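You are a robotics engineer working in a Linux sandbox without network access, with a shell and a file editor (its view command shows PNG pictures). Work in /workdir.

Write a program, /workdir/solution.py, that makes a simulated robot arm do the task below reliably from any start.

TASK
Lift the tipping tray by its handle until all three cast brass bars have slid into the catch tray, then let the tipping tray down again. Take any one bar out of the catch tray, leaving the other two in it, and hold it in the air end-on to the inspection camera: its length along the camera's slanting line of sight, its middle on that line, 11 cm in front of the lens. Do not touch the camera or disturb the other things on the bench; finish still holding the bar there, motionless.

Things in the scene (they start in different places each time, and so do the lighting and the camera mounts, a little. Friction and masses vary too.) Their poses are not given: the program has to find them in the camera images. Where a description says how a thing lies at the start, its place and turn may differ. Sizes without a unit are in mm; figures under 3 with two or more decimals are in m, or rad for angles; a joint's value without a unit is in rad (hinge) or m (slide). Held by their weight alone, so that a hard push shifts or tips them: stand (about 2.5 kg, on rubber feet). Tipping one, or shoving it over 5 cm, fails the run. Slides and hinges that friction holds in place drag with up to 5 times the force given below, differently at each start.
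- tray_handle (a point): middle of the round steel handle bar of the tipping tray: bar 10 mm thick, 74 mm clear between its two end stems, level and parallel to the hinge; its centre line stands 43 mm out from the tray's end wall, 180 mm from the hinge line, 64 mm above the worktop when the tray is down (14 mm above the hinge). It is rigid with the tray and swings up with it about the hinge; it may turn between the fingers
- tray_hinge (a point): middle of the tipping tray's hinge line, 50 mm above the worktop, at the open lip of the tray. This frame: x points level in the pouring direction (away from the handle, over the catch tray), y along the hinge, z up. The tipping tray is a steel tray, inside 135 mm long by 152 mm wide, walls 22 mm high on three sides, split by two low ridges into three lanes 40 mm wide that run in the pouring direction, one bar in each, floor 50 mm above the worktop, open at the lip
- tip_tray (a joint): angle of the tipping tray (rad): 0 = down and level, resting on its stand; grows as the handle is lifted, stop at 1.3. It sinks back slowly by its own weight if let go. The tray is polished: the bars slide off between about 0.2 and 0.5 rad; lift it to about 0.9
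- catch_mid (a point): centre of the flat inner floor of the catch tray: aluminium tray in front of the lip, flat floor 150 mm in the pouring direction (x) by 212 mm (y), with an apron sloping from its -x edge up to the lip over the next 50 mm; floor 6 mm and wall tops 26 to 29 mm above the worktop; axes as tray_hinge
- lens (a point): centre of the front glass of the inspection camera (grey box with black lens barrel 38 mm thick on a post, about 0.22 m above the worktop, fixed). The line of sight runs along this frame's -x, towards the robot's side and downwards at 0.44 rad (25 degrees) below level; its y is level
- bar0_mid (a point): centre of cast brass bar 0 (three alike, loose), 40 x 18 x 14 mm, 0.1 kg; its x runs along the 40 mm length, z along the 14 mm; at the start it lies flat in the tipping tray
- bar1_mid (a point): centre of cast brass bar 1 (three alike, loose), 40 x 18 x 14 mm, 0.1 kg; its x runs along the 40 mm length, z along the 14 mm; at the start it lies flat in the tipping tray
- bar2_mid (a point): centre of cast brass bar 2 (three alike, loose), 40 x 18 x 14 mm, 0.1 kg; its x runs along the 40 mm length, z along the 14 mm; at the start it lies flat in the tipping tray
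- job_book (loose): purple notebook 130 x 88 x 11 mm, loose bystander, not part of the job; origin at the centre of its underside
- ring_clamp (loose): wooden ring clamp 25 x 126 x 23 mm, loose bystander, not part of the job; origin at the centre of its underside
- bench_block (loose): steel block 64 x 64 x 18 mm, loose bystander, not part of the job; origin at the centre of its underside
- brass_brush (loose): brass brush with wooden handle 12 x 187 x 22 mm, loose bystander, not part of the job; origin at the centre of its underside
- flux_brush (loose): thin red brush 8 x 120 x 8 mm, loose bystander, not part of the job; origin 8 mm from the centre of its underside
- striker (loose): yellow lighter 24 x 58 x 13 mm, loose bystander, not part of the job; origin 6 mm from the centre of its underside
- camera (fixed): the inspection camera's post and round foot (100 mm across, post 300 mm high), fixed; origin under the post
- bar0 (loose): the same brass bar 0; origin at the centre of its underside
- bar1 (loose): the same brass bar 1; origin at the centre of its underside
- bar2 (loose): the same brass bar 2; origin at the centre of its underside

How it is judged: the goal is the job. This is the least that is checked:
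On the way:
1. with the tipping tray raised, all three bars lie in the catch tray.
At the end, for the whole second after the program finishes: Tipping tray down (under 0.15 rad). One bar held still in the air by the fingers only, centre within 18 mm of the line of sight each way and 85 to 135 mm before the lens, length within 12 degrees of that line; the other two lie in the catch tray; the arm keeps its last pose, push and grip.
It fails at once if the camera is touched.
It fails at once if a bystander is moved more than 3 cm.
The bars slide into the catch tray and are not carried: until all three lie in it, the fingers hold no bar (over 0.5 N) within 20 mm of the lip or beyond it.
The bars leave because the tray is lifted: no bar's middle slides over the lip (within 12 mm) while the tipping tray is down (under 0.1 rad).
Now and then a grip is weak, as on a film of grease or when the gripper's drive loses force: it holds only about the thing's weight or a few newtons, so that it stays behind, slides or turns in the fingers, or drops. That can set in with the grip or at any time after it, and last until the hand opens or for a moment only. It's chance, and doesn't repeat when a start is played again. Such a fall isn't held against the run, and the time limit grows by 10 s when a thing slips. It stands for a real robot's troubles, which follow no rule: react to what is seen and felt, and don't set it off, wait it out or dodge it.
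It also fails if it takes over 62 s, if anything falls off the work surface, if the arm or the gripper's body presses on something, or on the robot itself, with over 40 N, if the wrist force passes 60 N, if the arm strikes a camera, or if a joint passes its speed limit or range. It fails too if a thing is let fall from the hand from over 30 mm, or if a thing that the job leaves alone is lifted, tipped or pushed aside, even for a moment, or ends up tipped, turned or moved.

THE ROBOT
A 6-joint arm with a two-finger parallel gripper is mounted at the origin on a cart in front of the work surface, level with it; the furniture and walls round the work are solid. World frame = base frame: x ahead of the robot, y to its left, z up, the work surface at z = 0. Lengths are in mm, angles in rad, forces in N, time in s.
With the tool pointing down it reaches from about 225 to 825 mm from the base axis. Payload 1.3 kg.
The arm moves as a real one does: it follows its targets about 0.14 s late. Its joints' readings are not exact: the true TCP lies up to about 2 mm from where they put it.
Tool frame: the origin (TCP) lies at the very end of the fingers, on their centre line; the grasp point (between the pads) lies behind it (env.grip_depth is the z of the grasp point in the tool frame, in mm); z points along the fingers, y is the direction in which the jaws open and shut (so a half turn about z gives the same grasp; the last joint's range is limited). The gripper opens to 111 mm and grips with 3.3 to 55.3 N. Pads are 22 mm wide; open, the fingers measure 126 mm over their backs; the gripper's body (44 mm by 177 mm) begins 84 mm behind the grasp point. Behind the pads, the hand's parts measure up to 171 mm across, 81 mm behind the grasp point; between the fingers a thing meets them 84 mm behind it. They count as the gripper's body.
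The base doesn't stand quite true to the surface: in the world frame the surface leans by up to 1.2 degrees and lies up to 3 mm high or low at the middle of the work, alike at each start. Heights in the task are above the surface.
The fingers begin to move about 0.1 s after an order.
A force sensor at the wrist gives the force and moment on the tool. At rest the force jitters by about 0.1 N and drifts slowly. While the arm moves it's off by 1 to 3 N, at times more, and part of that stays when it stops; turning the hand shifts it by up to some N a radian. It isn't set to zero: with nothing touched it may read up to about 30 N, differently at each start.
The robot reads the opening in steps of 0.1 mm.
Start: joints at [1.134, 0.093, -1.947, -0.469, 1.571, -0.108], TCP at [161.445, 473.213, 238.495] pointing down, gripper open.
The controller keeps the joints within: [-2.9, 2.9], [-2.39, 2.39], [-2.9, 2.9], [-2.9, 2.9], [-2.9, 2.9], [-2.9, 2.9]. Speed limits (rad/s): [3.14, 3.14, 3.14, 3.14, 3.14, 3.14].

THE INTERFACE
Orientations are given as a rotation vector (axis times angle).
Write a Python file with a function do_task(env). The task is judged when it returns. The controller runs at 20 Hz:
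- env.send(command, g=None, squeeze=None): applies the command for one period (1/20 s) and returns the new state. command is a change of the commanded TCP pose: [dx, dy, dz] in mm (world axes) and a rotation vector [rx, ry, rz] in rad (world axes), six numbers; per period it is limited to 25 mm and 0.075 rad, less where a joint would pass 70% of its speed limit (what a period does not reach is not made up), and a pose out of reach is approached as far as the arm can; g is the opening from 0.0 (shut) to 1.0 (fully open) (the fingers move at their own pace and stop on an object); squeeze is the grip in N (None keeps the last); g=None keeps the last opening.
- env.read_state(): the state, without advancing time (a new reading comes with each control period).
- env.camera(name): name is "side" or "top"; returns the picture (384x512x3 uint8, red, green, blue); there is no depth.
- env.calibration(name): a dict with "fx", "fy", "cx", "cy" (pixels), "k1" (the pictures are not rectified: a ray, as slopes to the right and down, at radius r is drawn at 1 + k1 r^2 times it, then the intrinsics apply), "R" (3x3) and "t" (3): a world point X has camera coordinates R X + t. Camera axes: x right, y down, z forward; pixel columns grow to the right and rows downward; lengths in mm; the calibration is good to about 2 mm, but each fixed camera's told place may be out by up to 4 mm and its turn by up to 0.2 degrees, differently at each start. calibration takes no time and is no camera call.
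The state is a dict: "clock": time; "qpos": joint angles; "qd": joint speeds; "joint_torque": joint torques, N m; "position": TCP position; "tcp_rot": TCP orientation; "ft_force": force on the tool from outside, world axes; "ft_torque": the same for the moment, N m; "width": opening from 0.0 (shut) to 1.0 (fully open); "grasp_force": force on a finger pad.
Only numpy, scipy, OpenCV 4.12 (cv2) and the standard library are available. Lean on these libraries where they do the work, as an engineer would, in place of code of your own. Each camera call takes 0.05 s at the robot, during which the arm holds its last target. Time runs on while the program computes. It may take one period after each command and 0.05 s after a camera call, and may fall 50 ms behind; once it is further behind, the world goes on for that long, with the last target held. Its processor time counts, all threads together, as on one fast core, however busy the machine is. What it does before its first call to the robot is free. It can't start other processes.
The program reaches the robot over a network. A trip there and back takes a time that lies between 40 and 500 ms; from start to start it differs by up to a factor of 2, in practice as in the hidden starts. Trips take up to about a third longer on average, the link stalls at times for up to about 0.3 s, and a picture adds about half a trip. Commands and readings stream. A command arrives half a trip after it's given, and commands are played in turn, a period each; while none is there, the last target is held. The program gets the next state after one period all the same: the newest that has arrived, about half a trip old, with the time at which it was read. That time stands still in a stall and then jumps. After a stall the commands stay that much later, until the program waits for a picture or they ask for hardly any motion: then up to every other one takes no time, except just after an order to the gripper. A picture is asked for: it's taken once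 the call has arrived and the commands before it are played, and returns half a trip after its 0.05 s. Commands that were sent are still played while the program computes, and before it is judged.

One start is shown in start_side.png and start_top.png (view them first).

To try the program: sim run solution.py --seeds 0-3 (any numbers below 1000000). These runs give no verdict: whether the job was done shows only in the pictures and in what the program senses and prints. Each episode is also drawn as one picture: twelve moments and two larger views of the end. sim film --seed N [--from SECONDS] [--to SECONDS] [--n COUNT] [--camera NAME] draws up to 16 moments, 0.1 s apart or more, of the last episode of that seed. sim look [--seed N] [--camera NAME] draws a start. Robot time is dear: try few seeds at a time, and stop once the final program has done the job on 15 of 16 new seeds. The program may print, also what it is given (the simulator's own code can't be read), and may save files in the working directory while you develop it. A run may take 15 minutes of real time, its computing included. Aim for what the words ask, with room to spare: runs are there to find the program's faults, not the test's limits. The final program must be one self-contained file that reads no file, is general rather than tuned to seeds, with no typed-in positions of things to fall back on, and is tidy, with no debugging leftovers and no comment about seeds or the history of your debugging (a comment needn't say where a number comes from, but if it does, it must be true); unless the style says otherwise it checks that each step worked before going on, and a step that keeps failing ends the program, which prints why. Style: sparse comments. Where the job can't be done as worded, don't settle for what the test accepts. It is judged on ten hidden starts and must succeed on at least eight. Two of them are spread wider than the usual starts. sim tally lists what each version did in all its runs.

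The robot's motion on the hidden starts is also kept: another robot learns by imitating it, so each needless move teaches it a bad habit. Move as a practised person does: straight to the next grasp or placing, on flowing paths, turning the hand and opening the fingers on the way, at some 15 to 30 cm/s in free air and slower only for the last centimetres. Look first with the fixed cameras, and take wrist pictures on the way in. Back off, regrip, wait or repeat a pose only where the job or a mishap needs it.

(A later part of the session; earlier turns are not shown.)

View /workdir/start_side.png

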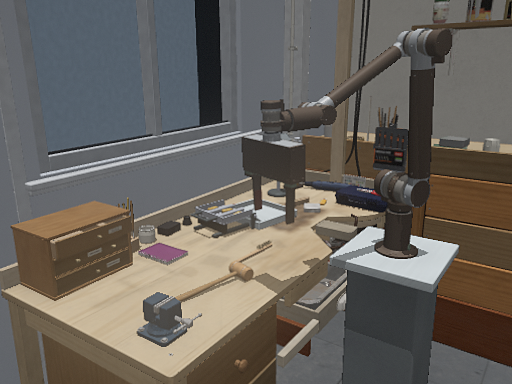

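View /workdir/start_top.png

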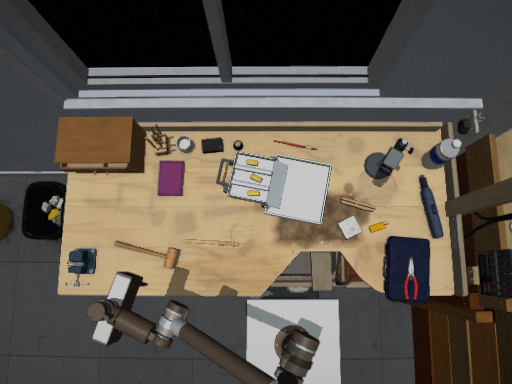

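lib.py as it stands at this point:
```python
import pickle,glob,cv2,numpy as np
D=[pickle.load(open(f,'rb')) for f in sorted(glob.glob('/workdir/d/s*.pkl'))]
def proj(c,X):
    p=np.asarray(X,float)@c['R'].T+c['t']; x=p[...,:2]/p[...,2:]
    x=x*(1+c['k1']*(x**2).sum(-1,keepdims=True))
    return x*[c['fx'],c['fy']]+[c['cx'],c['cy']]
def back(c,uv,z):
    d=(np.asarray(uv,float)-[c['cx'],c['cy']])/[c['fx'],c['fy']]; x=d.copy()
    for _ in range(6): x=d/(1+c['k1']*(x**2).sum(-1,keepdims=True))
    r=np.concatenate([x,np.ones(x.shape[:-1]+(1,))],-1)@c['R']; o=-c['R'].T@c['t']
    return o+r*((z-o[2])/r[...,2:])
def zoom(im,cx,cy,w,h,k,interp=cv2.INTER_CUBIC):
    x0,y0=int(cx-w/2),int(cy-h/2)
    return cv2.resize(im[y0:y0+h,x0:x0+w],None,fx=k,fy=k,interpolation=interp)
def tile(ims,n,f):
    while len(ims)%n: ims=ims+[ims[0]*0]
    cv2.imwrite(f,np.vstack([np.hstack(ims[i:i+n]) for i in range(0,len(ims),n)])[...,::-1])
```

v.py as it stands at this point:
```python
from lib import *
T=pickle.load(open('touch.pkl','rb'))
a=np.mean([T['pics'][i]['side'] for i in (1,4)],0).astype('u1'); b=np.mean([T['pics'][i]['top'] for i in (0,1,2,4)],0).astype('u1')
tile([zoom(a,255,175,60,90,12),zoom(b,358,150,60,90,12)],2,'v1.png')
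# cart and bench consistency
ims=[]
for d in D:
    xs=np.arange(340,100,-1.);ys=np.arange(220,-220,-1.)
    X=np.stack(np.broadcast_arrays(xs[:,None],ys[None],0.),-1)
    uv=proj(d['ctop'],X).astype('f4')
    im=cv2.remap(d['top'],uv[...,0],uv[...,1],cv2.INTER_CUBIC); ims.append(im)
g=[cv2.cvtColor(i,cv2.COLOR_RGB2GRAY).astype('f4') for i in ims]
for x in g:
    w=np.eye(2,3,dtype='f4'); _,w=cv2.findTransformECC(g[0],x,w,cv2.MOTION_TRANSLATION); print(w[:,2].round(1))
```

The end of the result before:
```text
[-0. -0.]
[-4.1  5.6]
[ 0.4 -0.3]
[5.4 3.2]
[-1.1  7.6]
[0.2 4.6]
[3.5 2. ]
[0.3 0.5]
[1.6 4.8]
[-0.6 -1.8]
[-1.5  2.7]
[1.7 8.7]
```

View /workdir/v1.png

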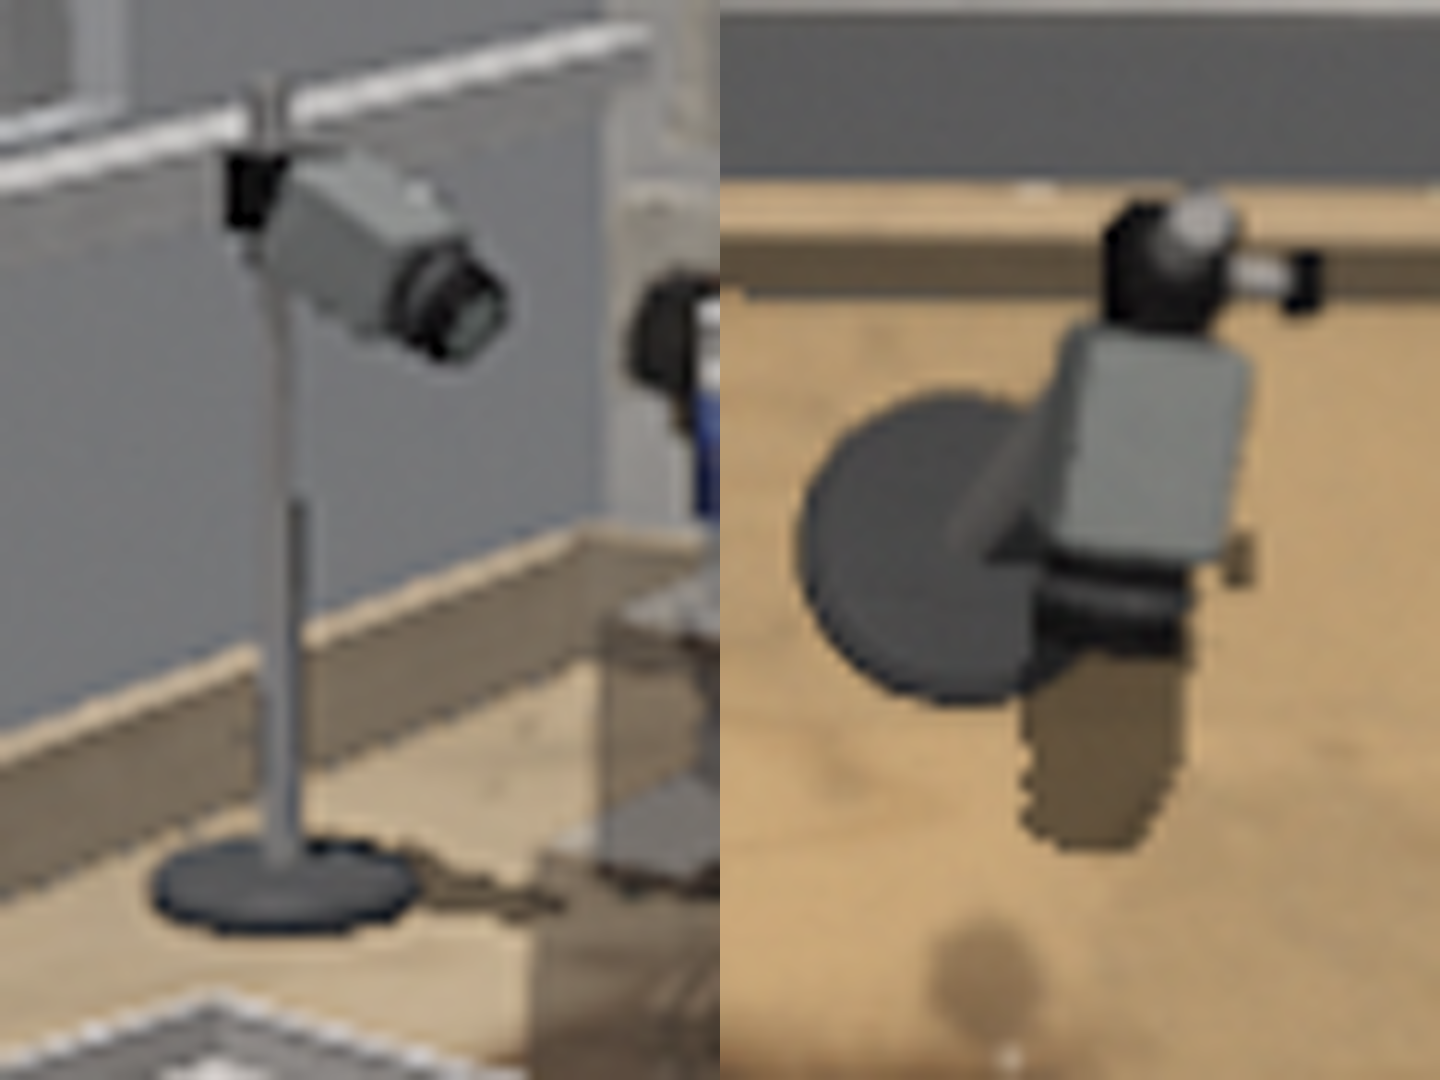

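```bash
cd /workdir; cat > vis.py <<'E'
import itertools
import cv2, numpy as np
from scipy.optimize import least_squares
from scipy.spatial.transform import Rotation as Rot
SLANT=.44
def rot(axis, angle):
    return Rot.from_euler(axis, angle).as_matrix()
def surface(x, y):
    return 5.6 - 0.009 * x + 0.001 * y
def box(x, y, z):
    return np.array(list(itertools.product(x, y, z)), float)
def rod(axis, ends, radius, at=(0, 0), n=16):
    a = np.arange(n) * 2 * np.pi / n
    ring = np.c_[np.cos(a), np.sin(a)] * radius + at
    return np.vstack([np.insert(ring, axis, e, axis=1) for e in ends])
def place(points, pose):
    x, y, yaw = pose
    c,s=np.cos(yaw),np.sin(yaw)
    return np.asarray(points, float) @ np.array([[c,s,0],[-s,c,0],[0,0,1]]) + [x, y, surface(x, y)]
class View:
    def __init__(self, image, cal):
        self.rgb = image.astype(np.float32)
        self.R, self.t = np.asarray(cal["R"]), np.asarray(cal["t"])
        self.f = np.array([cal["fx"], cal["fy"]]); self.c = np.array([cal["cx"], cal["cy"]]); self.k1 = cal["k1"]
        r,g,b = cv2.split(self.rgb)
        self.grey = np.clip((0.19 - np.abs(r - b) / (r + b + 10)) / 0.11, 0, 1)
        self.light = (r+g+b)/765
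    def project(self, points):
        p = points @ self.R.T + self.t
        s = p[..., :2] / p[..., 2:]
        return s * (1 + self.k1 * (s * s).sum(-1, keepdims=True)) * self.f + self.c
    def window(self, parts, margin):
        uv = self.project(np.vstack(parts))
        lo = np.maximum(uv.min(0) - margin, 0).astype(int)
        hi = np.minimum(uv.max(0) + margin + 1, self.light.shape[::-1]).astype(int)
        v,u = np.mgrid[lo[1]:hi[1], lo[0]:hi[0]].reshape(2,-1)
        return u,v
    def draw(self, parts, u, v, soft=1.5):
        pix = np.array([u, v, np.ones_like(u)], np.float32)
        free = np.ones(len(u), np.float32); layers = []
        for part in parts:
            uv = self.project(part)
            hull = uv[cv2.convexHull(uv.astype(np.float32), returnPoints=False).ravel()]
            edge = np.roll(hull, -1, 0) - hull
            n = edge[:, ::-1] * [1, -1] / (np.linalg.norm(edge, axis=1, keepdims=True)+1e-9)
            dist = (np.c_[n, -(n * hull).sum(1)].astype(np.float32) @ pix).max(0)
            layers.append(free * np.clip(0.5 - dist / soft, 0, 1))
            free = free - layers[-1]
        return np.array(layers)
    def plan(self, channel, xs, ys, z):
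        uv = self.project(np.stack(np.broadcast_arrays(xs[:, None], ys[None], float(z)), -1)).astype(np.float32)
        return cv2.remap(channel, uv[..., 0], uv[..., 1], cv2.INTER_LINEAR)
def mismatch(view, parts, u, v, w=2., soft=1.5):
    L = view.draw(parts, u, v, soft)
    g = view.grey[v, u]; lum = g*view.light[v, u]
    sh = np.linalg.solve(L @ L.T + 1e-2*np.eye(len(L)), L @ lum)
    return np.r_[L.sum(0) - g, w*(sh @ L - lum)]
E
cat > fitcam.py <<'E'
from lib import *
from vis import *
import lib
from scipy.optimize import approx_fprime
np.set_printoptions(precision=2,suppress=True,linewidth=200)
T=pickle.load(open('touch.pkl','rb'))
def px(o,p): return np.array(o)+(np.array(p)+.5)/12-.5
def tri(a,b):
    return least_squares(lambda X:np.r_[proj(T['cside'],X)-px((225,130),a),proj(T['ctop'],X)-px((328,105),(b[0]-720,b[1]))],[680,-200,100]).x
for n,a,b in [('post',(270,80),(1202,220)),('foot',(286,872),(955,545)),('bartop',(478,275),(1110,655)),('boxFL',(395,250),(1055,540)),('boxBL',(290,170),(1085,330))]: print(n,tri(a,b))
names='lx lz b0 b1 bw bh cw cz0 cz1 fh pr k0 k1 kr kz'.split()
g0=np.array([-100,220,28,92,23,23,16,245,275,12,8,34,44,9,262.])
def model(g):
    lx,lz,b0,b1,bw,bh,cw,cz0,cz1,fh,pr,k0,k1,kr,kz=g
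    S=lambda p:p@rot('y',-SLANT).T+[lx,0,lz]
    return [rod(2,[299.9,300],pr),S(box([b0,b1],[-bw,bw],[bh-.01,bh])),S(box([b0,b1],[-bw,bw],[-bh,bh])),S(rod(0,[0,b0],19)),box([-cw,cw],[-cw,cw],[cz0,cz1]),rod(1,[-k0,-k1],kr,(0,kz)),rod(1,[0,-k0],3.5,(0,kz)),rod(2,[0,300],pr),rod(2,[0,fh],50)]
V=[View(d['top'],d['ctop']) for d in D]
xs=np.arange(300,850,4.);ys=np.arange(-550,550,4.)
P=[];W=[]
for v in V:
    m=v.plan(v.grey,xs,ys,8)
    r=np.hypot(*np.mgrid[-16:17,-16:17])*4
    k=(r<47)/(r<47).sum()-((r>53)&(r<63))/((r>53)&(r<63)).sum()
    s=cv2.filter2D(m,-1,k); i,j=np.unravel_index(s.argmax(),s.shape)
    M=model(g0)
    u,w=v.window([place(p,(xs[i],ys[j],a)) for p in M for a in (-.8,0)],4)
    A=np.arange(-1.2,.6,.08); c=[(mismatch(v,[place(p,(xs[i],ys[j],a)) for p in M],u,w)**2).sum() for a in A]
    P.append([xs[i],ys[j],A[np.argmin(c)]*100]); W.append(v.window([place(p,(xs[i],ys[j],A[np.argmin(c)])) for p in M],4)); print(P[-1],s.max())
def pl(M,p): return [place(q,(p[0],p[1],p[2]/100)) for q in M]
def res(x):
    M=model(x[:len(g0)]); return np.concatenate([mismatch(v,pl(M,p),*w) for v,p,w in zip(V,x[len(g0):].reshape(-1,3),W)]+[(x[:len(g0)]-g0)*.05])
o=least_squares(res,np.r_[g0,np.ravel(P)],jac=lambda x:approx_fprime(x,res,.1),loss='soft_l1',f_scale=.3,max_nfev=25)
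g=o.x[:len(g0)];P=o.x[len(g0):].reshape(-1,3);print(dict(zip(names,g.round(1).tolist())));print(P)
def over(im,v,parts,c,w=70,h=70,k=7):
    x0,y0=int(c[0]-w/2),int(c[1]-h/2); z=zoom(im,c[0],c[1],w,h,k).copy()
    for p in parts:
        uv=(v.project(p)-[x0,y0]+.5)*k-.5; cv2.polylines(z,[cv2.convexHull(uv.round().astype('i4'))],True,(0,255,0),1)
    return z
ims=[over(d['top'],v,pl(model(g),p),v.project(np.r_[p[:2]-[20,0],150])) for d,v,p in zip(D,V,P)]
vs=View(T['pics'][1]['side'],T['cside']); ims[-1]=over(T['pics'][1]['side'],vs,pl(model(g),P[0]),(255,170))
tile(ims,4,'v1.png')
E
time python3 fitcam.py
```

View /workdir/v1.png

```text
post [ 684.65 -207.67  288.77]
foot [ 681.34 -205.71   -0.  ]
bartop [ 587.94 -193.53  230.87]
boxFL [ 615.02 -179.06  239.49]
boxBL [ 663.25 -183.99  262.5 ]
[np.float64(680.0), np.float64(-202.0), np.float64(-15.999999999999904)] 0.7282885
[np.float64(656.0), np.float64(-218.0), np.float64(-39.99999999999992)] 0.77504945
[np.float64(648.0), np.float64(-266.0), np.float64(-55.999999999999936)] 0.8158611
[np.float64(620.0), np.float64(-354.0), np.float64(-55.999999999999936)] 0.75105155
[np.float64(624.0), np.float64(-330.0), np.float64(-47.99999999999993)] 0.7496122
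[np.float64(616.0), np.float64(-258.0), np.float64(-63.99999999999994)] 0.80569714
[np.float64(668.0), np.float64(-190.0), np.float64(-39.99999999999992)] 0.74268526
[np.float64(648.0), np.float64(-254.0), np.float64(-7.999999999999896)] 0.7462603
[np.float64(660.0), np.float64(-214.0), np.float64(-39.99999999999992)] 0.7970159
[np.float64(636.0), np.float64(-290.0), np.float64(1.1102230246251565e-13)] 0.7750542
[np.float64(628.0), np.float64(-310.0), np.float64(-7.999999999999896)] 0.78460026
[np.float64(628.0), np.float64(-270.0), np.float64(-55.999999999999936)] 0.8129449
{'lx': -87.9, 'lz': 220.9, 'b0': 26.7, 'b1': 79.1, 'bw': 20.3, 'bh': 19.4, 'cw': 11.9, 'cz0': 245.4, 'cz1': 277.9, 'fh': -0.0, 'pr': 7.4, 'k0': 31.2, 'k1': 36.8, 'kr': 7.2, 'kz': 265.1}
[[ 681.81 -205.54  -11.16]
 [ 658.04 -215.62  -30.97]
 [ 649.99 -268.05  -52.11]
 [ 624.83 -354.75  -45.56]
 [ 626.21 -331.58  -45.28]
 [ 619.59 -258.33  -52.62]
 [ 670.89 -191.54  -34.59]
 [ 649.26 -257.48   -5.56]
 [ 662.79 -213.13  -33.21]
 [ 637.32 -292.73   -0.3 ]
 [ 631.45 -313.37   -5.35]
 [ 629.93 -270.6   -48.46]]

real	0m10.191s
user	0m19.746s
sys	0m0.412s
```

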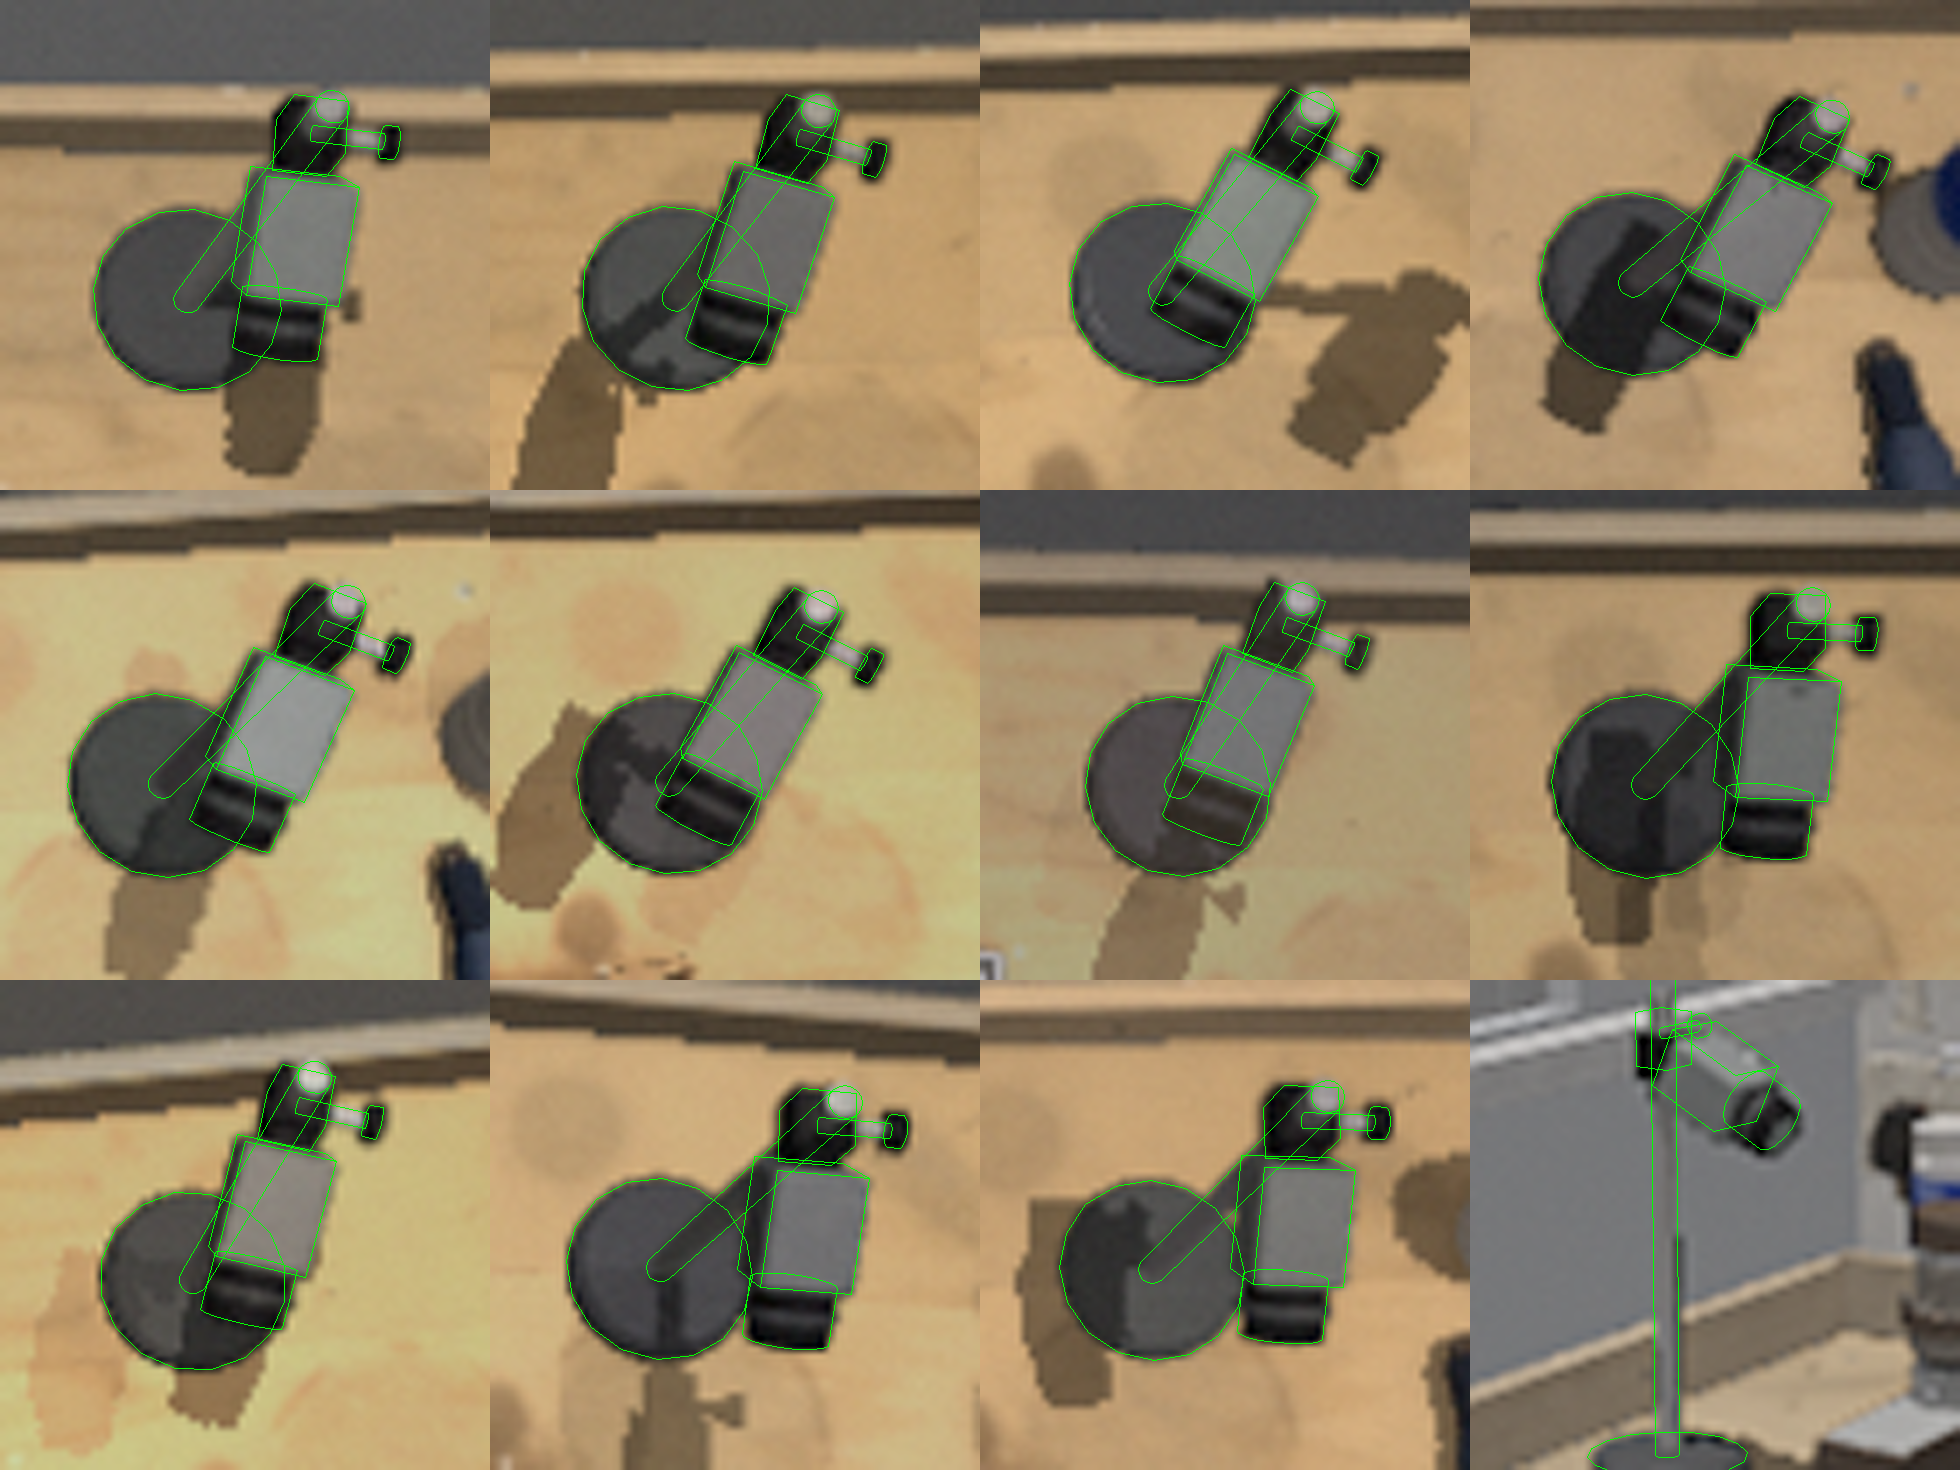

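```bash
cd /workdir; cat > fittray.py <<'E'
from lib import *
from vis import *
from scipy.optimize import approx_fprime
np.set_printoptions(precision=2,suppress=True,linewidth=200)
names='c0 c1 cw t0 tw ap aw sy hr lip'.split()
g0=np.array([0,205,109,-138,78,52,80,42,5,0.])
def model(g):
    c0,c1,cw,t0,tw,ap,aw,sy,hr,lip=g
    return [rod(1,[-sy-5,sy+5],hr,(-179.5,64),8),rod(0,[-179.5,t0],hr,(sy,64),8),rod(0,[-179.5,t0],hr,(-sy,64),8),
      np.vstack([box([t0,lip],[-tw,tw],[48]),box([t0,lip],[-tw,tw],[72])]),np.vstack([box([0],[-aw,aw],[47]),box([ap],[-aw,aw],[6])]),box([c0,c1],[-cw,cw],[0,28])]
V=[View(d['top'],d['ctop']) for d in D]
xs=np.arange(200,900,5.);ys=np.arange(-450,750,5.)
P=[];W=[]
for v in V:
    m=v.plan(v.grey,xs,ys,40)
    best=[]
    for a in np.arange(-np.pi,np.pi,.1):
        X,Y=np.mgrid[-48:49,-48:49]*5.; x=X*np.cos(a)+Y*np.sin(a); y=-X*np.sin(a)+Y*np.cos(a)
        ins=lambda e:((x>-138-e)&(x<0)&(abs(y)<78+e))|((x>-e)&(x<205+e)&(abs(y)<109+e))
        i=ins(0);o=ins(20)&~i
        s=cv2.filter2D(m,-1,i/i.sum()-o/o.sum()); ii,j=np.unravel_index(s.argmax(),s.shape); best.append((s.max(),xs[ii],ys[j],a))
    b=max(best);print(np.array(b)); P.append([b[1],b[2],b[3]*100]); W.append(v.window([place(p,b[1:]) for p in model(g0)],6))
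def pl(M,p): return [place(q,(p[0],p[1],p[2]/100)) for q in M]
def res(x):
    M=model(x[:len(g0)]); return np.concatenate([mismatch(v,pl(M,p),*w,w=1.) for v,p,w in zip(V,x[len(g0):].reshape(-1,3),W)]+[(x[:len(g0)]-g0)*.05])
o=least_squares(res,np.r_[g0,np.ravel(P)],jac=lambda x:approx_fprime(x,res,.1),loss='soft_l1',f_scale=.3,max_nfev=20)
g=o.x[:len(g0)];P=o.x[len(g0):].reshape(-1,3);print(dict(zip(names,g.round(1).tolist())));print(P)
def over(im,v,parts,c,w=128,h=90,k=5):
    x0,y0=int(c[0]-w/2),int(c[1]-h/2); z=zoom(im,c[0],c[1],w,h,k).copy()
    for p in parts:
        uv=(v.project(p)-[x0,y0]+.5)*k-.5; cv2.polylines(z,[cv2.convexHull(uv.round().astype('i4'))],True,(0,255,0),1)
    return z
ims=[over(d['top'],v,pl(model(g),p),v.project(np.r_[p[:2],40])) for d,v,p in zip(D,V,P)]
tile(ims[:9],3,'v1.png')
E
time python3 fittray.py
```

View /workdir/v1.png

```text
[  0.73 520.   195.    -1.74]
[  0.79 505.   230.    -1.44]
[  0.77 525.   190.    -1.74]
[  0.78 435.   205.    -1.54]
[  0.77 520.   110.    -1.74]
[  0.76 540.   180.    -1.64]
[  0.77 470.   115.    -1.64]
[  0.76 510.   135.    -1.74]
[  0.78 495.   115.    -1.44]
[  0.77 535.   115.    -1.54]
[  0.8  520.   125.    -1.74]
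[  0.75 505.   145.    -1.74]
{'c0': -0.5, 'c1': 205.4, 'cw': 110.0, 't0': -138.5, 'tw': 79.3, 'ap': 51.8, 'aw': 92.3, 'sy': 41.6, 'hr': 4.1, 'lip': 3.4}
[[ 523.18  192.92 -176.71]
 [ 501.92  226.28 -139.39]
 [ 527.93  189.12 -173.49]
 [ 437.62  205.28 -153.83]
 [ 521.88  105.53 -174.33]
 [ 544.98  178.51 -165.89]
 [ 470.87  115.02 -162.04]
 [ 505.83  130.45 -167.89]
 [ 496.63  112.88 -145.75]
 [ 534.12  112.68 -146.18]
 [ 519.54  123.76 -171.29]
 [ 505.28  143.87 -176.02]]

real	0m15.112s
user	0m26.235s
sys	0m1.651s
```

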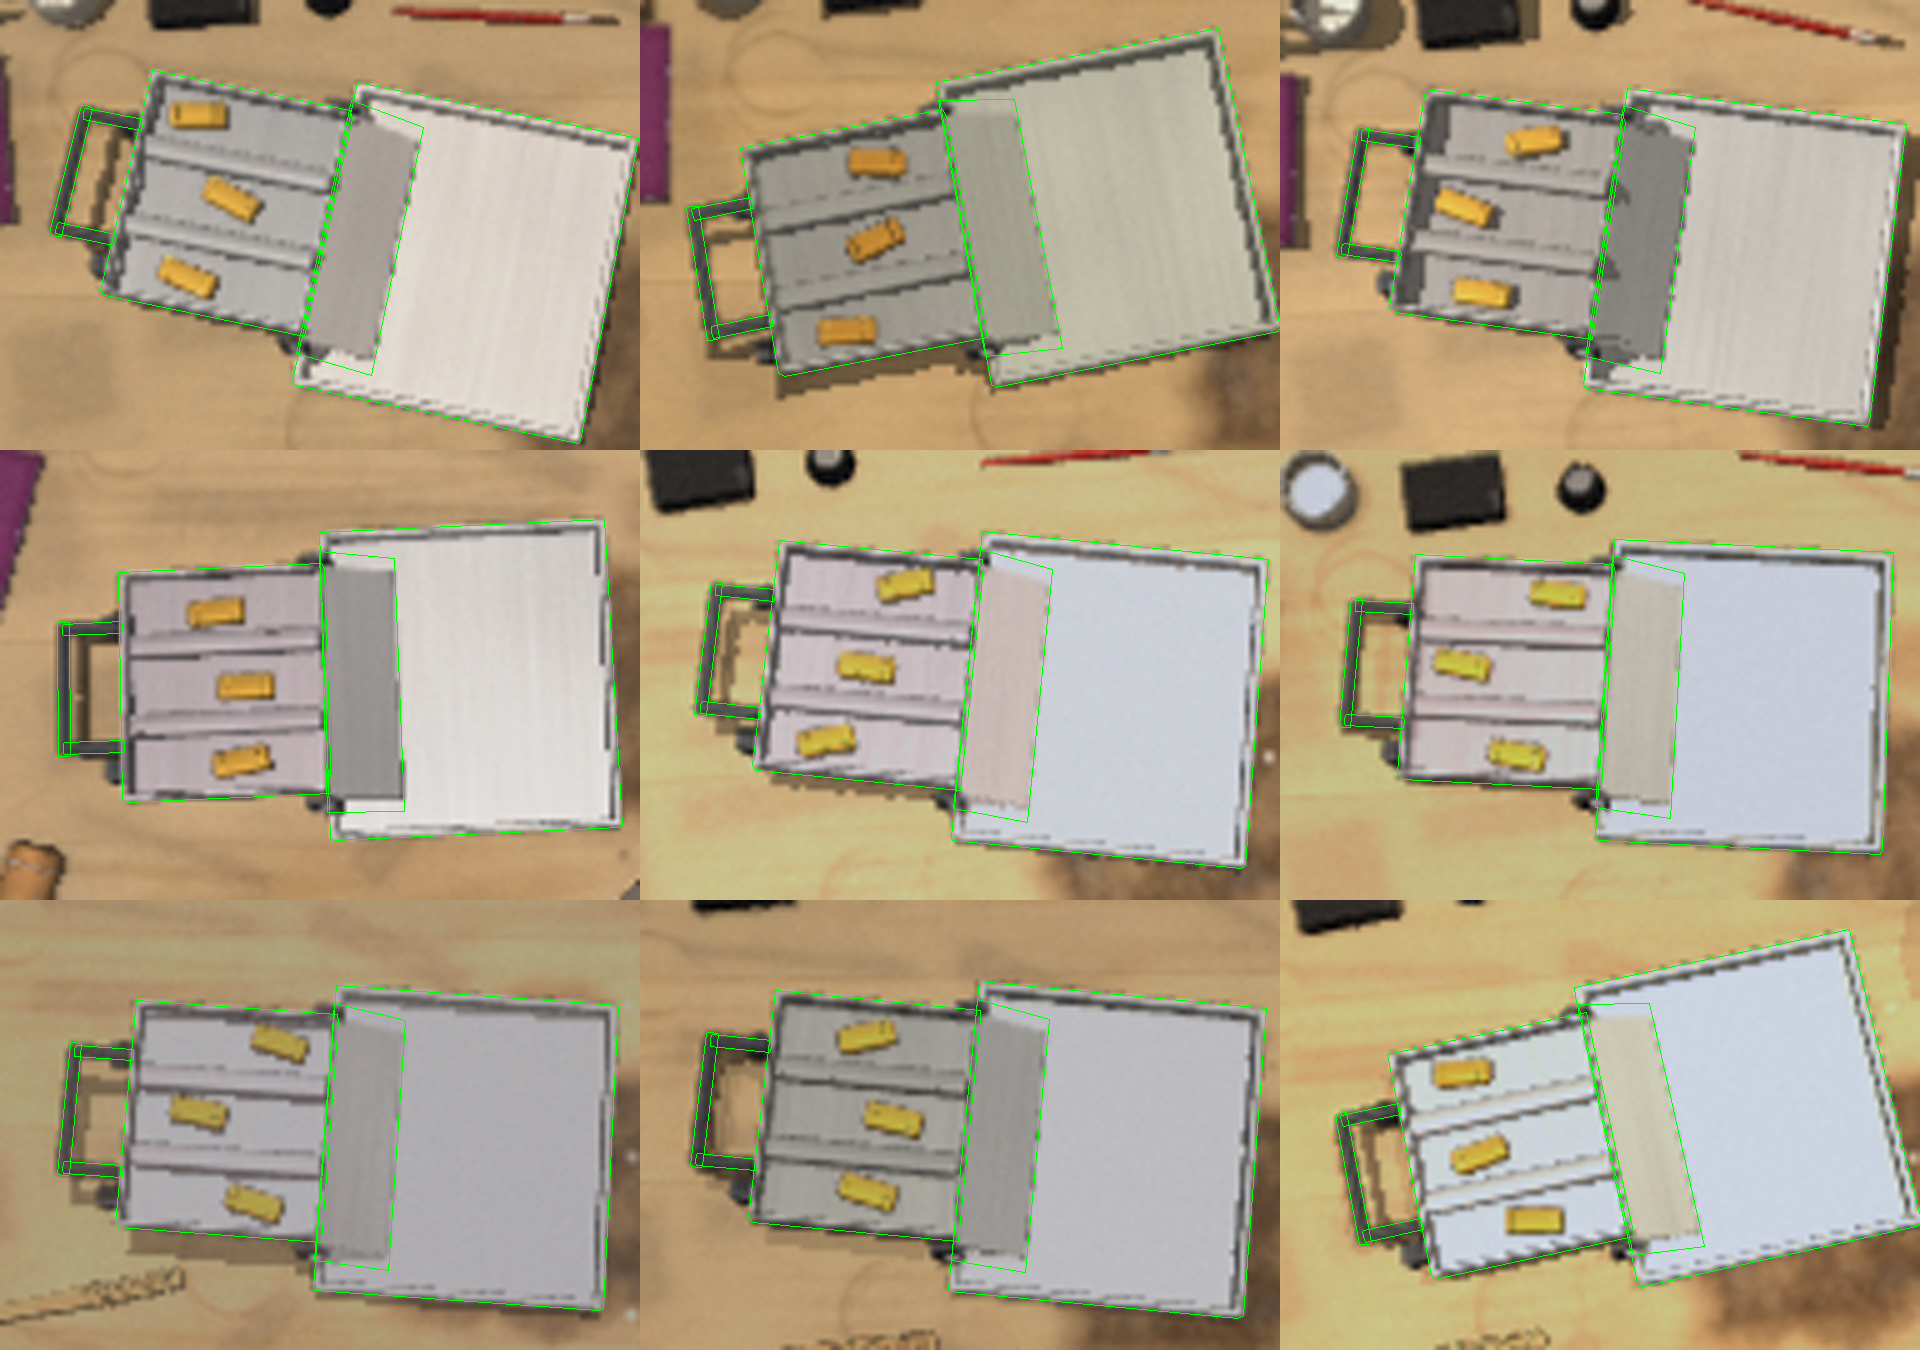

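```bash
cd /workdir; cat > solution.py <<'E'
"""Tip three brass bars into the catch tray and hold one end-on to the inspection camera."""
import itertools

import cv2
import numpy as np
from scipy.interpolate import BSpline
from scipy.optimize import approx_fprime, least_squares
from scipy.spatial.transform import Rotation as Rot

DT = 0.05
UP = np.array([0.0, 0.0, 1.0])
HOME = np.array([161.445, 473.213, 238.495])
FULL_OPEN = 111.0

HINGE_Z, HANDLE_ARM, HANDLE_RISE, HANDLE_THICK = 50.0, 180.0, 0.078, 10.0
TIP_ANGLE = 0.9
FLOOR_Z, FLOOR_X, FLOOR_Y = 6.0, (52.0, 202.0), 106.0
BAR = np.array([40.0, 18.0, 14.0])
LENS, SLANT, STAND_OFF = np.array([-89.0, 0.0, 220.0]), 0.44, 110.0


class Failure(Exception):
    pass


# ---------------------------------------------------------------- geometry

def rot(axis, angle):
    return Rot.from_euler(axis, angle).as_matrix()


def down(yaw):
    return rot("z", yaw) @ np.diag([1.0, -1.0, -1.0])


def nearest_yaw(yaw, wanted):
    return wanted + (yaw - wanted + np.pi / 2) % np.pi - np.pi / 2


def surface(x, y):
    """Height of the worktop in the base frame, measured by touch."""
    return 5.6 - 0.009 * x + 0.001 * y


def place(points, pose):
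    """Points of a thing that stands on the worktop at (x, y, yaw), in the base frame."""
    x, y, yaw = pose
    c, s = np.cos(yaw), np.sin(yaw)
    return np.asarray(points, float) @ [[c, s, 0], [-s, c, 0], [0, 0, 1]] + [x, y, surface(x, y)]


def local(points, pose):
    return (np.asarray(points) - place([0, 0, 0], pose)) @ rot("z", pose[2])


def box(x, y, z):
    return np.array(list(itertools.product(x, y, z)), float)


def rod(axis, ends, radius, at=(0, 0), sides=12):
    a = np.arange(sides) * 2 * np.pi / sides
    ring = np.c_[np.cos(a), np.sin(a)] * radius + at
    return np.vstack([np.insert(ring, axis, end, axis=1) for end in ends])


def slanted(points):
    return points @ rot("y", -SLANT).T + LENS


# Convex parts, those nearest the top camera first.
TRAYS = [rod(1, (-47, 47), 4.5, (-179.5, 64), 8),
         rod(0, (-179.5, -138), 4.5, (42, 64), 8),
         rod(0, (-179.5, -138), 4.5, (-42, 64), 8),
         box((-138.5, 2), (-79, 79), (48, 72)),
         np.vstack([box([2], (-81, 81), [47]), box([52], (-81, 81), [6])]),
         box((0, 205.5), (-110, 110), (0, 28))]
INSPECTOR = [rod(2, [300], 7.4),
             slanted(box((27, 80), (-20.3, 20.3), [19.5])),
             slanted(box((27, 80), (-20.3, 20.3), (-19.5, 19.5))),
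             slanted(rod(0, (1, 27), 19)),
             box((-12, 12), (-12, 12), (245, 278)),
             rod(1, (-31, -37), 7.2, (0, 265), 8),
             rod(1, (0, -31), 3.5, (0, 265), 6),
             rod(2, (0, 300), 7.4, sides=8),
             rod(2, [2], 50, sides=20)]
BAR_SHAPE = box(*np.outer(BAR, (-0.5, 0.5)))


# ---------------------------------------------------------------- vision

class View:
    def __init__(self, env, name):
        self.rgb = env.camera(name).astype(np.float32)
        cal = env.calibration(name)
        self.R, self.t, self.k1 = np.asarray(cal["R"]), np.asarray(cal["t"]), cal["k1"]
        self.focal, self.centre = np.array([cal["fx"], cal["fy"]]), np.array([cal["cx"], cal["cy"]])
        r, g, b = cv2.split(self.rgb)
        self.light = (r + g + b) / 765
        self.grey = np.clip((0.19 - np.abs(r - b) / (r + b + 10)) / 0.11, 0, 1)
        self.warm = ((r + g) / 2 - b) / ((r + g) / 2 + 10)

    def project(self, points):
        p = points @ self.R.T + self.t
        s = p[..., :2] / p[..., 2:]
        return s * (1 + self.k1 * (s * s).sum(-1, keepdims=True)) * self.focal + self.centre

    def sample(self, channel, grid):
        uv = self.project(grid).astype(np.float32)
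        return cv2.remap(channel, uv[..., 0], uv[..., 1], cv2.INTER_LINEAR)

    def window(self, parts, margin):
        """Columns and rows of the pixels within `margin` of the parts."""
        mask = np.zeros(self.light.shape, np.uint8)
        for part in parts:
            cv2.fillConvexPoly(mask, cv2.convexHull(self.project(part).round().astype(np.int32)), 1)
        return np.nonzero(cv2.dilate(mask, np.ones((2 * margin + 1,) * 2, np.uint8)))[::-1]

    def draw(self, parts, u, v):
        """The share of each pixel that each part covers, earlier parts hiding later ones."""
        pixels = np.array([u, v, np.ones_like(u)], np.float32)
        free, layers = np.ones(len(u), np.float32), []
        for part in parts:
            uv = self.project(part)
            hull = uv[cv2.convexHull(uv.astype(np.float32), returnPoints=False).ravel()]
            edge = np.roll(hull, -1, 0) - hull
            normal = edge[:, ::-1] * [1, -1] / (np.linalg.norm(edge, axis=1, keepdims=True) + 1e-9)
            outside = (np.c_[normal, -(normal * hull).sum(1)].astype(np.float32) @ pixels).max(0)
            layers.append(free * np.clip(0.5 - outside / 1.5, 0, 1))
            free = free - layers[-1]
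        return np.array(layers)

    def mismatch(self, parts, u, v):
        """Residuals of a model made of parts in shades of grey that stands on wood."""
        layers = self.draw(parts, u, v)
        grey = self.grey[v, u]
        light = grey * self.light[v, u]
        shades = np.linalg.solve(layers @ layers.T + 0.01 * np.eye(len(layers)), layers @ light)
        return np.r_[layers.sum(0) - grey, 2 * (shades @ layers - light)]


def grid(xs, ys, z):
    return np.stack(np.broadcast_arrays(xs[:, None], ys[None], float(z)), -1)


def fit(residuals, start, scale):
    scale = np.asarray(scale, float)
    return least_squares(residuals, start, lambda x: approx_fprime(x, residuals, 0.2 * scale),
                         x_scale=scale, loss="soft_l1", f_scale=0.3, ftol=1e-3, max_nfev=10).x


def fit_model(view, model, pose, name):
    """Refine a model's pose on the worktop and check that it covers grey pixels."""
    def parts(p):
        return [place(part, p) for part in model]

    u, v = view.window(parts(pose), 4)
    pose = fit(lambda p: view.mismatch(parts(p), u, v), pose, (1, 1, 0.01))
    cover, grey = view.draw(parts(pose), u, v).sum(0), view.grey[v, u]
    overlap = np.minimum(cover, grey).sum() / np.maximum(cover, grey).sum()
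    if overlap < 0.55:
        raise Failure(f"cannot find the {name} (best overlap {overlap:.2f})")
    return pose


def contrast(inside, around):
    around = around & ~inside
    return (inside / inside.sum() - around / around.sum()).astype(np.float32)


def find_trays(view):
    """Pose of the hinge frame."""
    cells = grid(np.arange(200, 900, 8), np.arange(-500, 750, 8), 40)
    grey = view.sample(view.grey, cells)
    offsets = grid(*[np.arange(-32, 33) * 8] * 2, 0)
    found = []
    for yaw in np.arange(-np.pi, np.pi, 0.12):
        x, y, _ = np.moveaxis(offsets @ rot("z", yaw), -1, 0)
        inside, around = [((abs(x + 69) < 70 + e) & (abs(y) < 79 + e))
                          | ((abs(x - 103) < 103 + e) & (abs(y) < 110 + e)) for e in (0, 24)]
        _, score, _, (j, i) = cv2.minMaxLoc(cv2.filter2D(grey, -1, contrast(inside, around)))
        found.append((score, *cells[i, j, :2], yaw))
    return fit_model(view, TRAYS, max(found)[1:], "trays")


def find_inspector(view):
    """Pose of the inspection camera's foot; its x axis points against the line of sight."""
    cells = grid(np.arange(250, 850, 4), np.arange(-650, 650, 4), 2)
    radius = np.hypot(*np.mgrid[-16:17, -16:17]) * 4
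    dark = view.grey * np.clip((0.65 - view.light) / 0.15, 0, 1)
    score = cv2.filter2D(view.sample(dark, cells), -1, contrast(radius < 49, radius < 62))
    found = []
    for _ in range(3):
        _, _, _, (j, i) = cv2.minMaxLoc(score)
        cv2.circle(score, (j, i), 15, -1.0, -1)
        x, y, _ = cells[i, j]
        yaws = np.arctan2(y, x) + np.arange(-1.2, 1.21, 0.15)
        models = [[place(part, (x, y, yaw)) for part in INSPECTOR] for yaw in yaws]
        u, v = view.window(sum(models[::4], []), 3)
        blank = (view.grey[v, u] ** 2 * (1 + 4 * view.light[v, u] ** 2)).sum()
        found += [((view.mismatch(m, u, v) ** 2).sum() - blank, x, y, yaw) for m, yaw in zip(models, yaws)]
    return fit_model(view, INSPECTOR, min(found)[1:], "inspection camera")


def find_bars(view, trays):
    """Poses (x, y, yaw) of the bars in the catch tray."""
    step = 2.0
    cells = place(grid(np.arange(10, FLOOR_X[1] + 1, step), np.arange(-FLOOR_Y, FLOOR_Y + 1, step), 16), trays)
    floor = np.median(view.sample(view.warm, cells))
    brass = np.clip((view.warm - floor - 0.12) / 0.3, 0, 1)
    plan = view.sample(brass, cells)
    offsets = grid(*[np.arange(-14, 15) * step] * 2, 0)
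    yaws = np.arange(0, np.pi, np.pi / 16)
    spans = [abs(offsets @ rot("z", yaw))[..., :2] for yaw in yaws]
    kernels = [contrast((s < (20, 9)).all(-1), (s < (24, 13)).all(-1)).clip(-0.002) for s in spans]
    bars = []
    for _ in range(3):
        scores = np.array([cv2.filter2D(plan, -1, k, borderType=cv2.BORDER_CONSTANT) for k in kernels])
        k, i, j = np.unravel_index(scores.argmax(), scores.shape)
        if scores.max() < 0.2:
            break
        bars.append((*cells[i, j, :2], trays[2] + yaws[k]))
        plan[(abs(local(cells, bars[-1]))[..., :2] < (22, 10)).all(-1)] = 0
    if not bars:
        return []

    def parts(poses):
        return [place(BAR_SHAPE + 13 * UP, p) for p in np.reshape(poses, (-1, 3))]

    u, v = view.window(parts(bars), 2)
    poses = fit(lambda p: view.draw(parts(p), u, v).sum(0) - brass[v, u], np.ravel(bars), (1, 1, 0.05) * len(bars))
    return list(poses.reshape(-1, 3))


# ---------------------------------------------------------------- motion

class Arm:
    def __init__(self, env):
        self.env = env
        self.state = env.read_state()
        x_axis = Rot.from_rotvec(self.state["tcp_rot"]).as_matrix()[:, 0]
        self.p, self.R = HOME.copy(), down(np.arctan2(x_axis[1], x_axis[0]))
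        self.g = self.squeeze = None

    @property
    def gap(self):
        return self.state["width"] * FULL_OPEN

    def grip(self, gap, squeeze=None):
        self.g, self.squeeze = gap / FULL_OPEN, squeeze

    def step(self, p=None, R=None):
        p, R = self.p if p is None else p, self.R if R is None else R
        turn = Rot.from_matrix(R @ self.R.T).as_rotvec()
        self.state = self.env.send(np.r_[p - self.p, turn], self.g, self.squeeze)
        self.p, self.R = p, R

    def wait(self, seconds, until=lambda: False):
        for _ in range(round(seconds / DT)):
            self.step()
            if until():
                return True
        return False

    def follow(self, path, R=None, speed=280.0, turning=(0.0, 0.85), gentle=(0, 0)):
        """Go along a dense path, turning to R over a share of it; slow for `gentle` mm at its two ends."""
        s = np.r_[0, np.cumsum(np.linalg.norm(np.diff(path, axis=0), axis=1) + 1e-6)]
        R0 = self.R
        turn = np.zeros(3) if R is None else Rot.from_matrix(R @ R0.T).as_rotvec()
        share = np.clip((s / s[-1] - turning[0]) / (turning[1] - turning[0]), 0, 1)
        share = share * share * (3 - 2 * share)
        ds = np.diff(s)
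        limit = np.minimum(speed, 1.15 * ds / (np.diff(share) * np.linalg.norm(turn) + 1e-9))
        limit[(s[1:] < gentle[0]) | (s[1:] > s[-1] - gentle[1])] = 70
        v2 = np.r_[0, limit[:-1], 0] ** 2
        v2 = (v2[None] + 2 * 600 * abs(s[:, None] - s[None])).min(1)
        t = np.r_[0, np.cumsum(2 * ds / (np.sqrt(v2[1:]) + np.sqrt(v2[:-1])))]
        for now in np.linspace(0, t[-1], int(t[-1] / DT) + 2)[1:]:
            self.step(np.array([np.interp(now, t, axis) for axis in path.T]),
                      Rot.from_rotvec(turn * np.interp(now, t, share)).as_matrix() @ R0)

    def move(self, *points, **options):
        """Go to the last point on a spline that rounds the others."""
        points = np.array([self.p, *points])
        k = min(2, len(points) - 1)
        knots = np.r_[[0] * k, np.linspace(0, 1, len(points) - k + 1), [1] * k]
        self.follow(BSpline(knots, points, k)(np.linspace(0, 1, 200)), **options)


def handle_tcp(trays, angle):
    a = np.asarray(angle) + HANDLE_RISE
    return place(np.stack([-HANDLE_ARM * np.cos(a), 0 * a, HINGE_Z + HANDLE_ARM * np.sin(a) - 14], -1), trays)


def do_task(env):
    arm = Arm(env)
    top = View(env, "top")
    trays, cam = find_trays(top), find_inspector(top)
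    print(trays, cam)
    p = handle_tcp(trays, 0.0)
    arm.grip(42, 6)
    arm.move(p + 130 * UP, p, R=down(trays[2] + np.pi / 2), gentle=(0, 20))
    arm.wait(0.2)
    arm.grip(0, 6)
    arm.wait(1.2)
    arm.grip(0, 20)
    arm.wait(0.4)
    arm.follow(handle_tcp(trays, np.linspace(0, TIP_ANGLE, 100)), speed=130)
    arm.wait(0.3)
    bars = find_bars(View(env, "top"), trays)
    View(env, "side")
    print([local([*b[:2], 0], trays).round(1) for b in bars], [b[2] - trays[2] for b in bars])
    arm.follow(handle_tcp(trays, np.linspace(TIP_ANGLE, 0, 100)), speed=160, gentle=(0, 10))
    arm.wait(0.2)
    arm.grip(40)
    arm.wait(0.3)
    b = max(bars, key=lambda b: local([*b[:2], 0], trays)[0])
    q = place([0, 0, FLOOR_Z + 3], b)
    arm.move(p + 75 * UP, q + 130 * UP, q, R=down(nearest_yaw(b[2], cam[2])), gentle=(0, 20), turning=(0.15, 0.85))
    arm.wait(0.2)
    arm.grip(0, 30)
    arm.wait(0.7)
    print(arm.gap)
    R = rot("z", cam[2]) @ rot("y", -SLANT) @ down(0)
    goal = place(slanted(np.array([-STAND_OFF, 0, 0])), cam) + 4 * R[:, 2]
    arm.move(q + 130 * UP, goal, R=R, turning=(0.1, 1))
    arm.wait(0.6)
    View(env, "top"), View(env, "side")
    arm.wait(1)
    print(arm.state["position"] - arm.p, arm.state["qpos"])
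E
cat > wrap.txt <<'E'

_task=do_task
def do_task(env):
    import pickle
    L=[];P=[];M=[]
    class E:
        grip_depth=env.grip_depth
        def read_state(s): return env.read_state()
        def calibration(s,n): return env.calibration(n)
        def camera(s,n):
            im=env.camera(n); P.append((n,len(L),im,env.read_state())); return im
        def send(s,c,g=None,squeeze=None):
            if 'hack' in globals(): g,squeeze=hack(L,g,squeeze)
            st=env.send(c,g,squeeze); L.append((np.array(c),g,squeeze,st)); return st
    try: _task(E())
    finally:
        k='%08x'%(hash(tuple(env.calibration('top')['t']))&0xffffffff); print('KEY',k)
        pickle.dump(dict(L=L,P=P,top=env.calibration('top'),side=env.calibration('side')),open('/workdir/r/%s.pkl'%k,'wb'))
E
cat > go.sh <<'E'
#!/bin/bash
cd /workdir; mkdir -p r; cat solution.py wrap.txt $2 > dev.py; sim run dev.py --seeds $1 > last.log; grep -v -e KEY -e printed: last.log | sed 's/(forces smoothed.*limit)//'
python3 - <<'P'
import re,os
for s,k in re.findall(r'seed (\d+): (?:(?!seed \d+:).)*?KEY (\w{8})',open('last.log').read(),re.S): os.rename(f'r/{k}.pkl',f'r/{int(s)}.pkl')
P
E
chmod +x go.sh
cat >> lib.py <<'E'
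class Fake:
    def __init__(s,im,c): s.im,s.c=im,c
    def camera(s,n): return s.im
    def calibration(s,n): return s.c
def run(s): return pickle.load(open(f'/workdir/r/{s}.pkl','rb'))
np.set_printoptions(precision=2,suppress=True,linewidth=220)
E
cat > v.py <<'E'
from lib import *
import solution as S,time
for d in D:
    t=time.process_time(); v=S.View(Fake(d['top'],d['ctop']),''); a=S.find_trays(v); t1=time.process_time(); b=S.find_inspector(v); print(a,b,round(t1-t,2),round(time.process_time()-t1,2),S.find_bars(v,a))
E
OMP_NUM_THREADS=1 OPENBLAS_NUM_THREADS=1 python3 v.py
```

```text
Traceback (most recent call last):
  File "/workdir/v.py", line 4, in <module>
    t=time.process_time(); v=S.View(Fake(d['top'],d['ctop']),''); a=S.find_trays(v); t1=time.process_time(); b=S.find_inspector(v); print(a,b,round(t1-t,2),round(time.process_time()-t1,2),S.find_bars(v,a))
                                                                                                               ~~~~~~~~~~~~~~~~^^^
  File "/workdir/solution.py", line 201, in find_inspector
    return fit_model(view, INSPECTOR, min(found)[1:], "inspection camera")
  File "/workdir/solution.py", line 161, in fit_model
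    raise Failure(f"cannot find the {name} (best overlap {overlap:.2f})")
solution.Failure: cannot find the inspection camera (best overlap 0.53)
```

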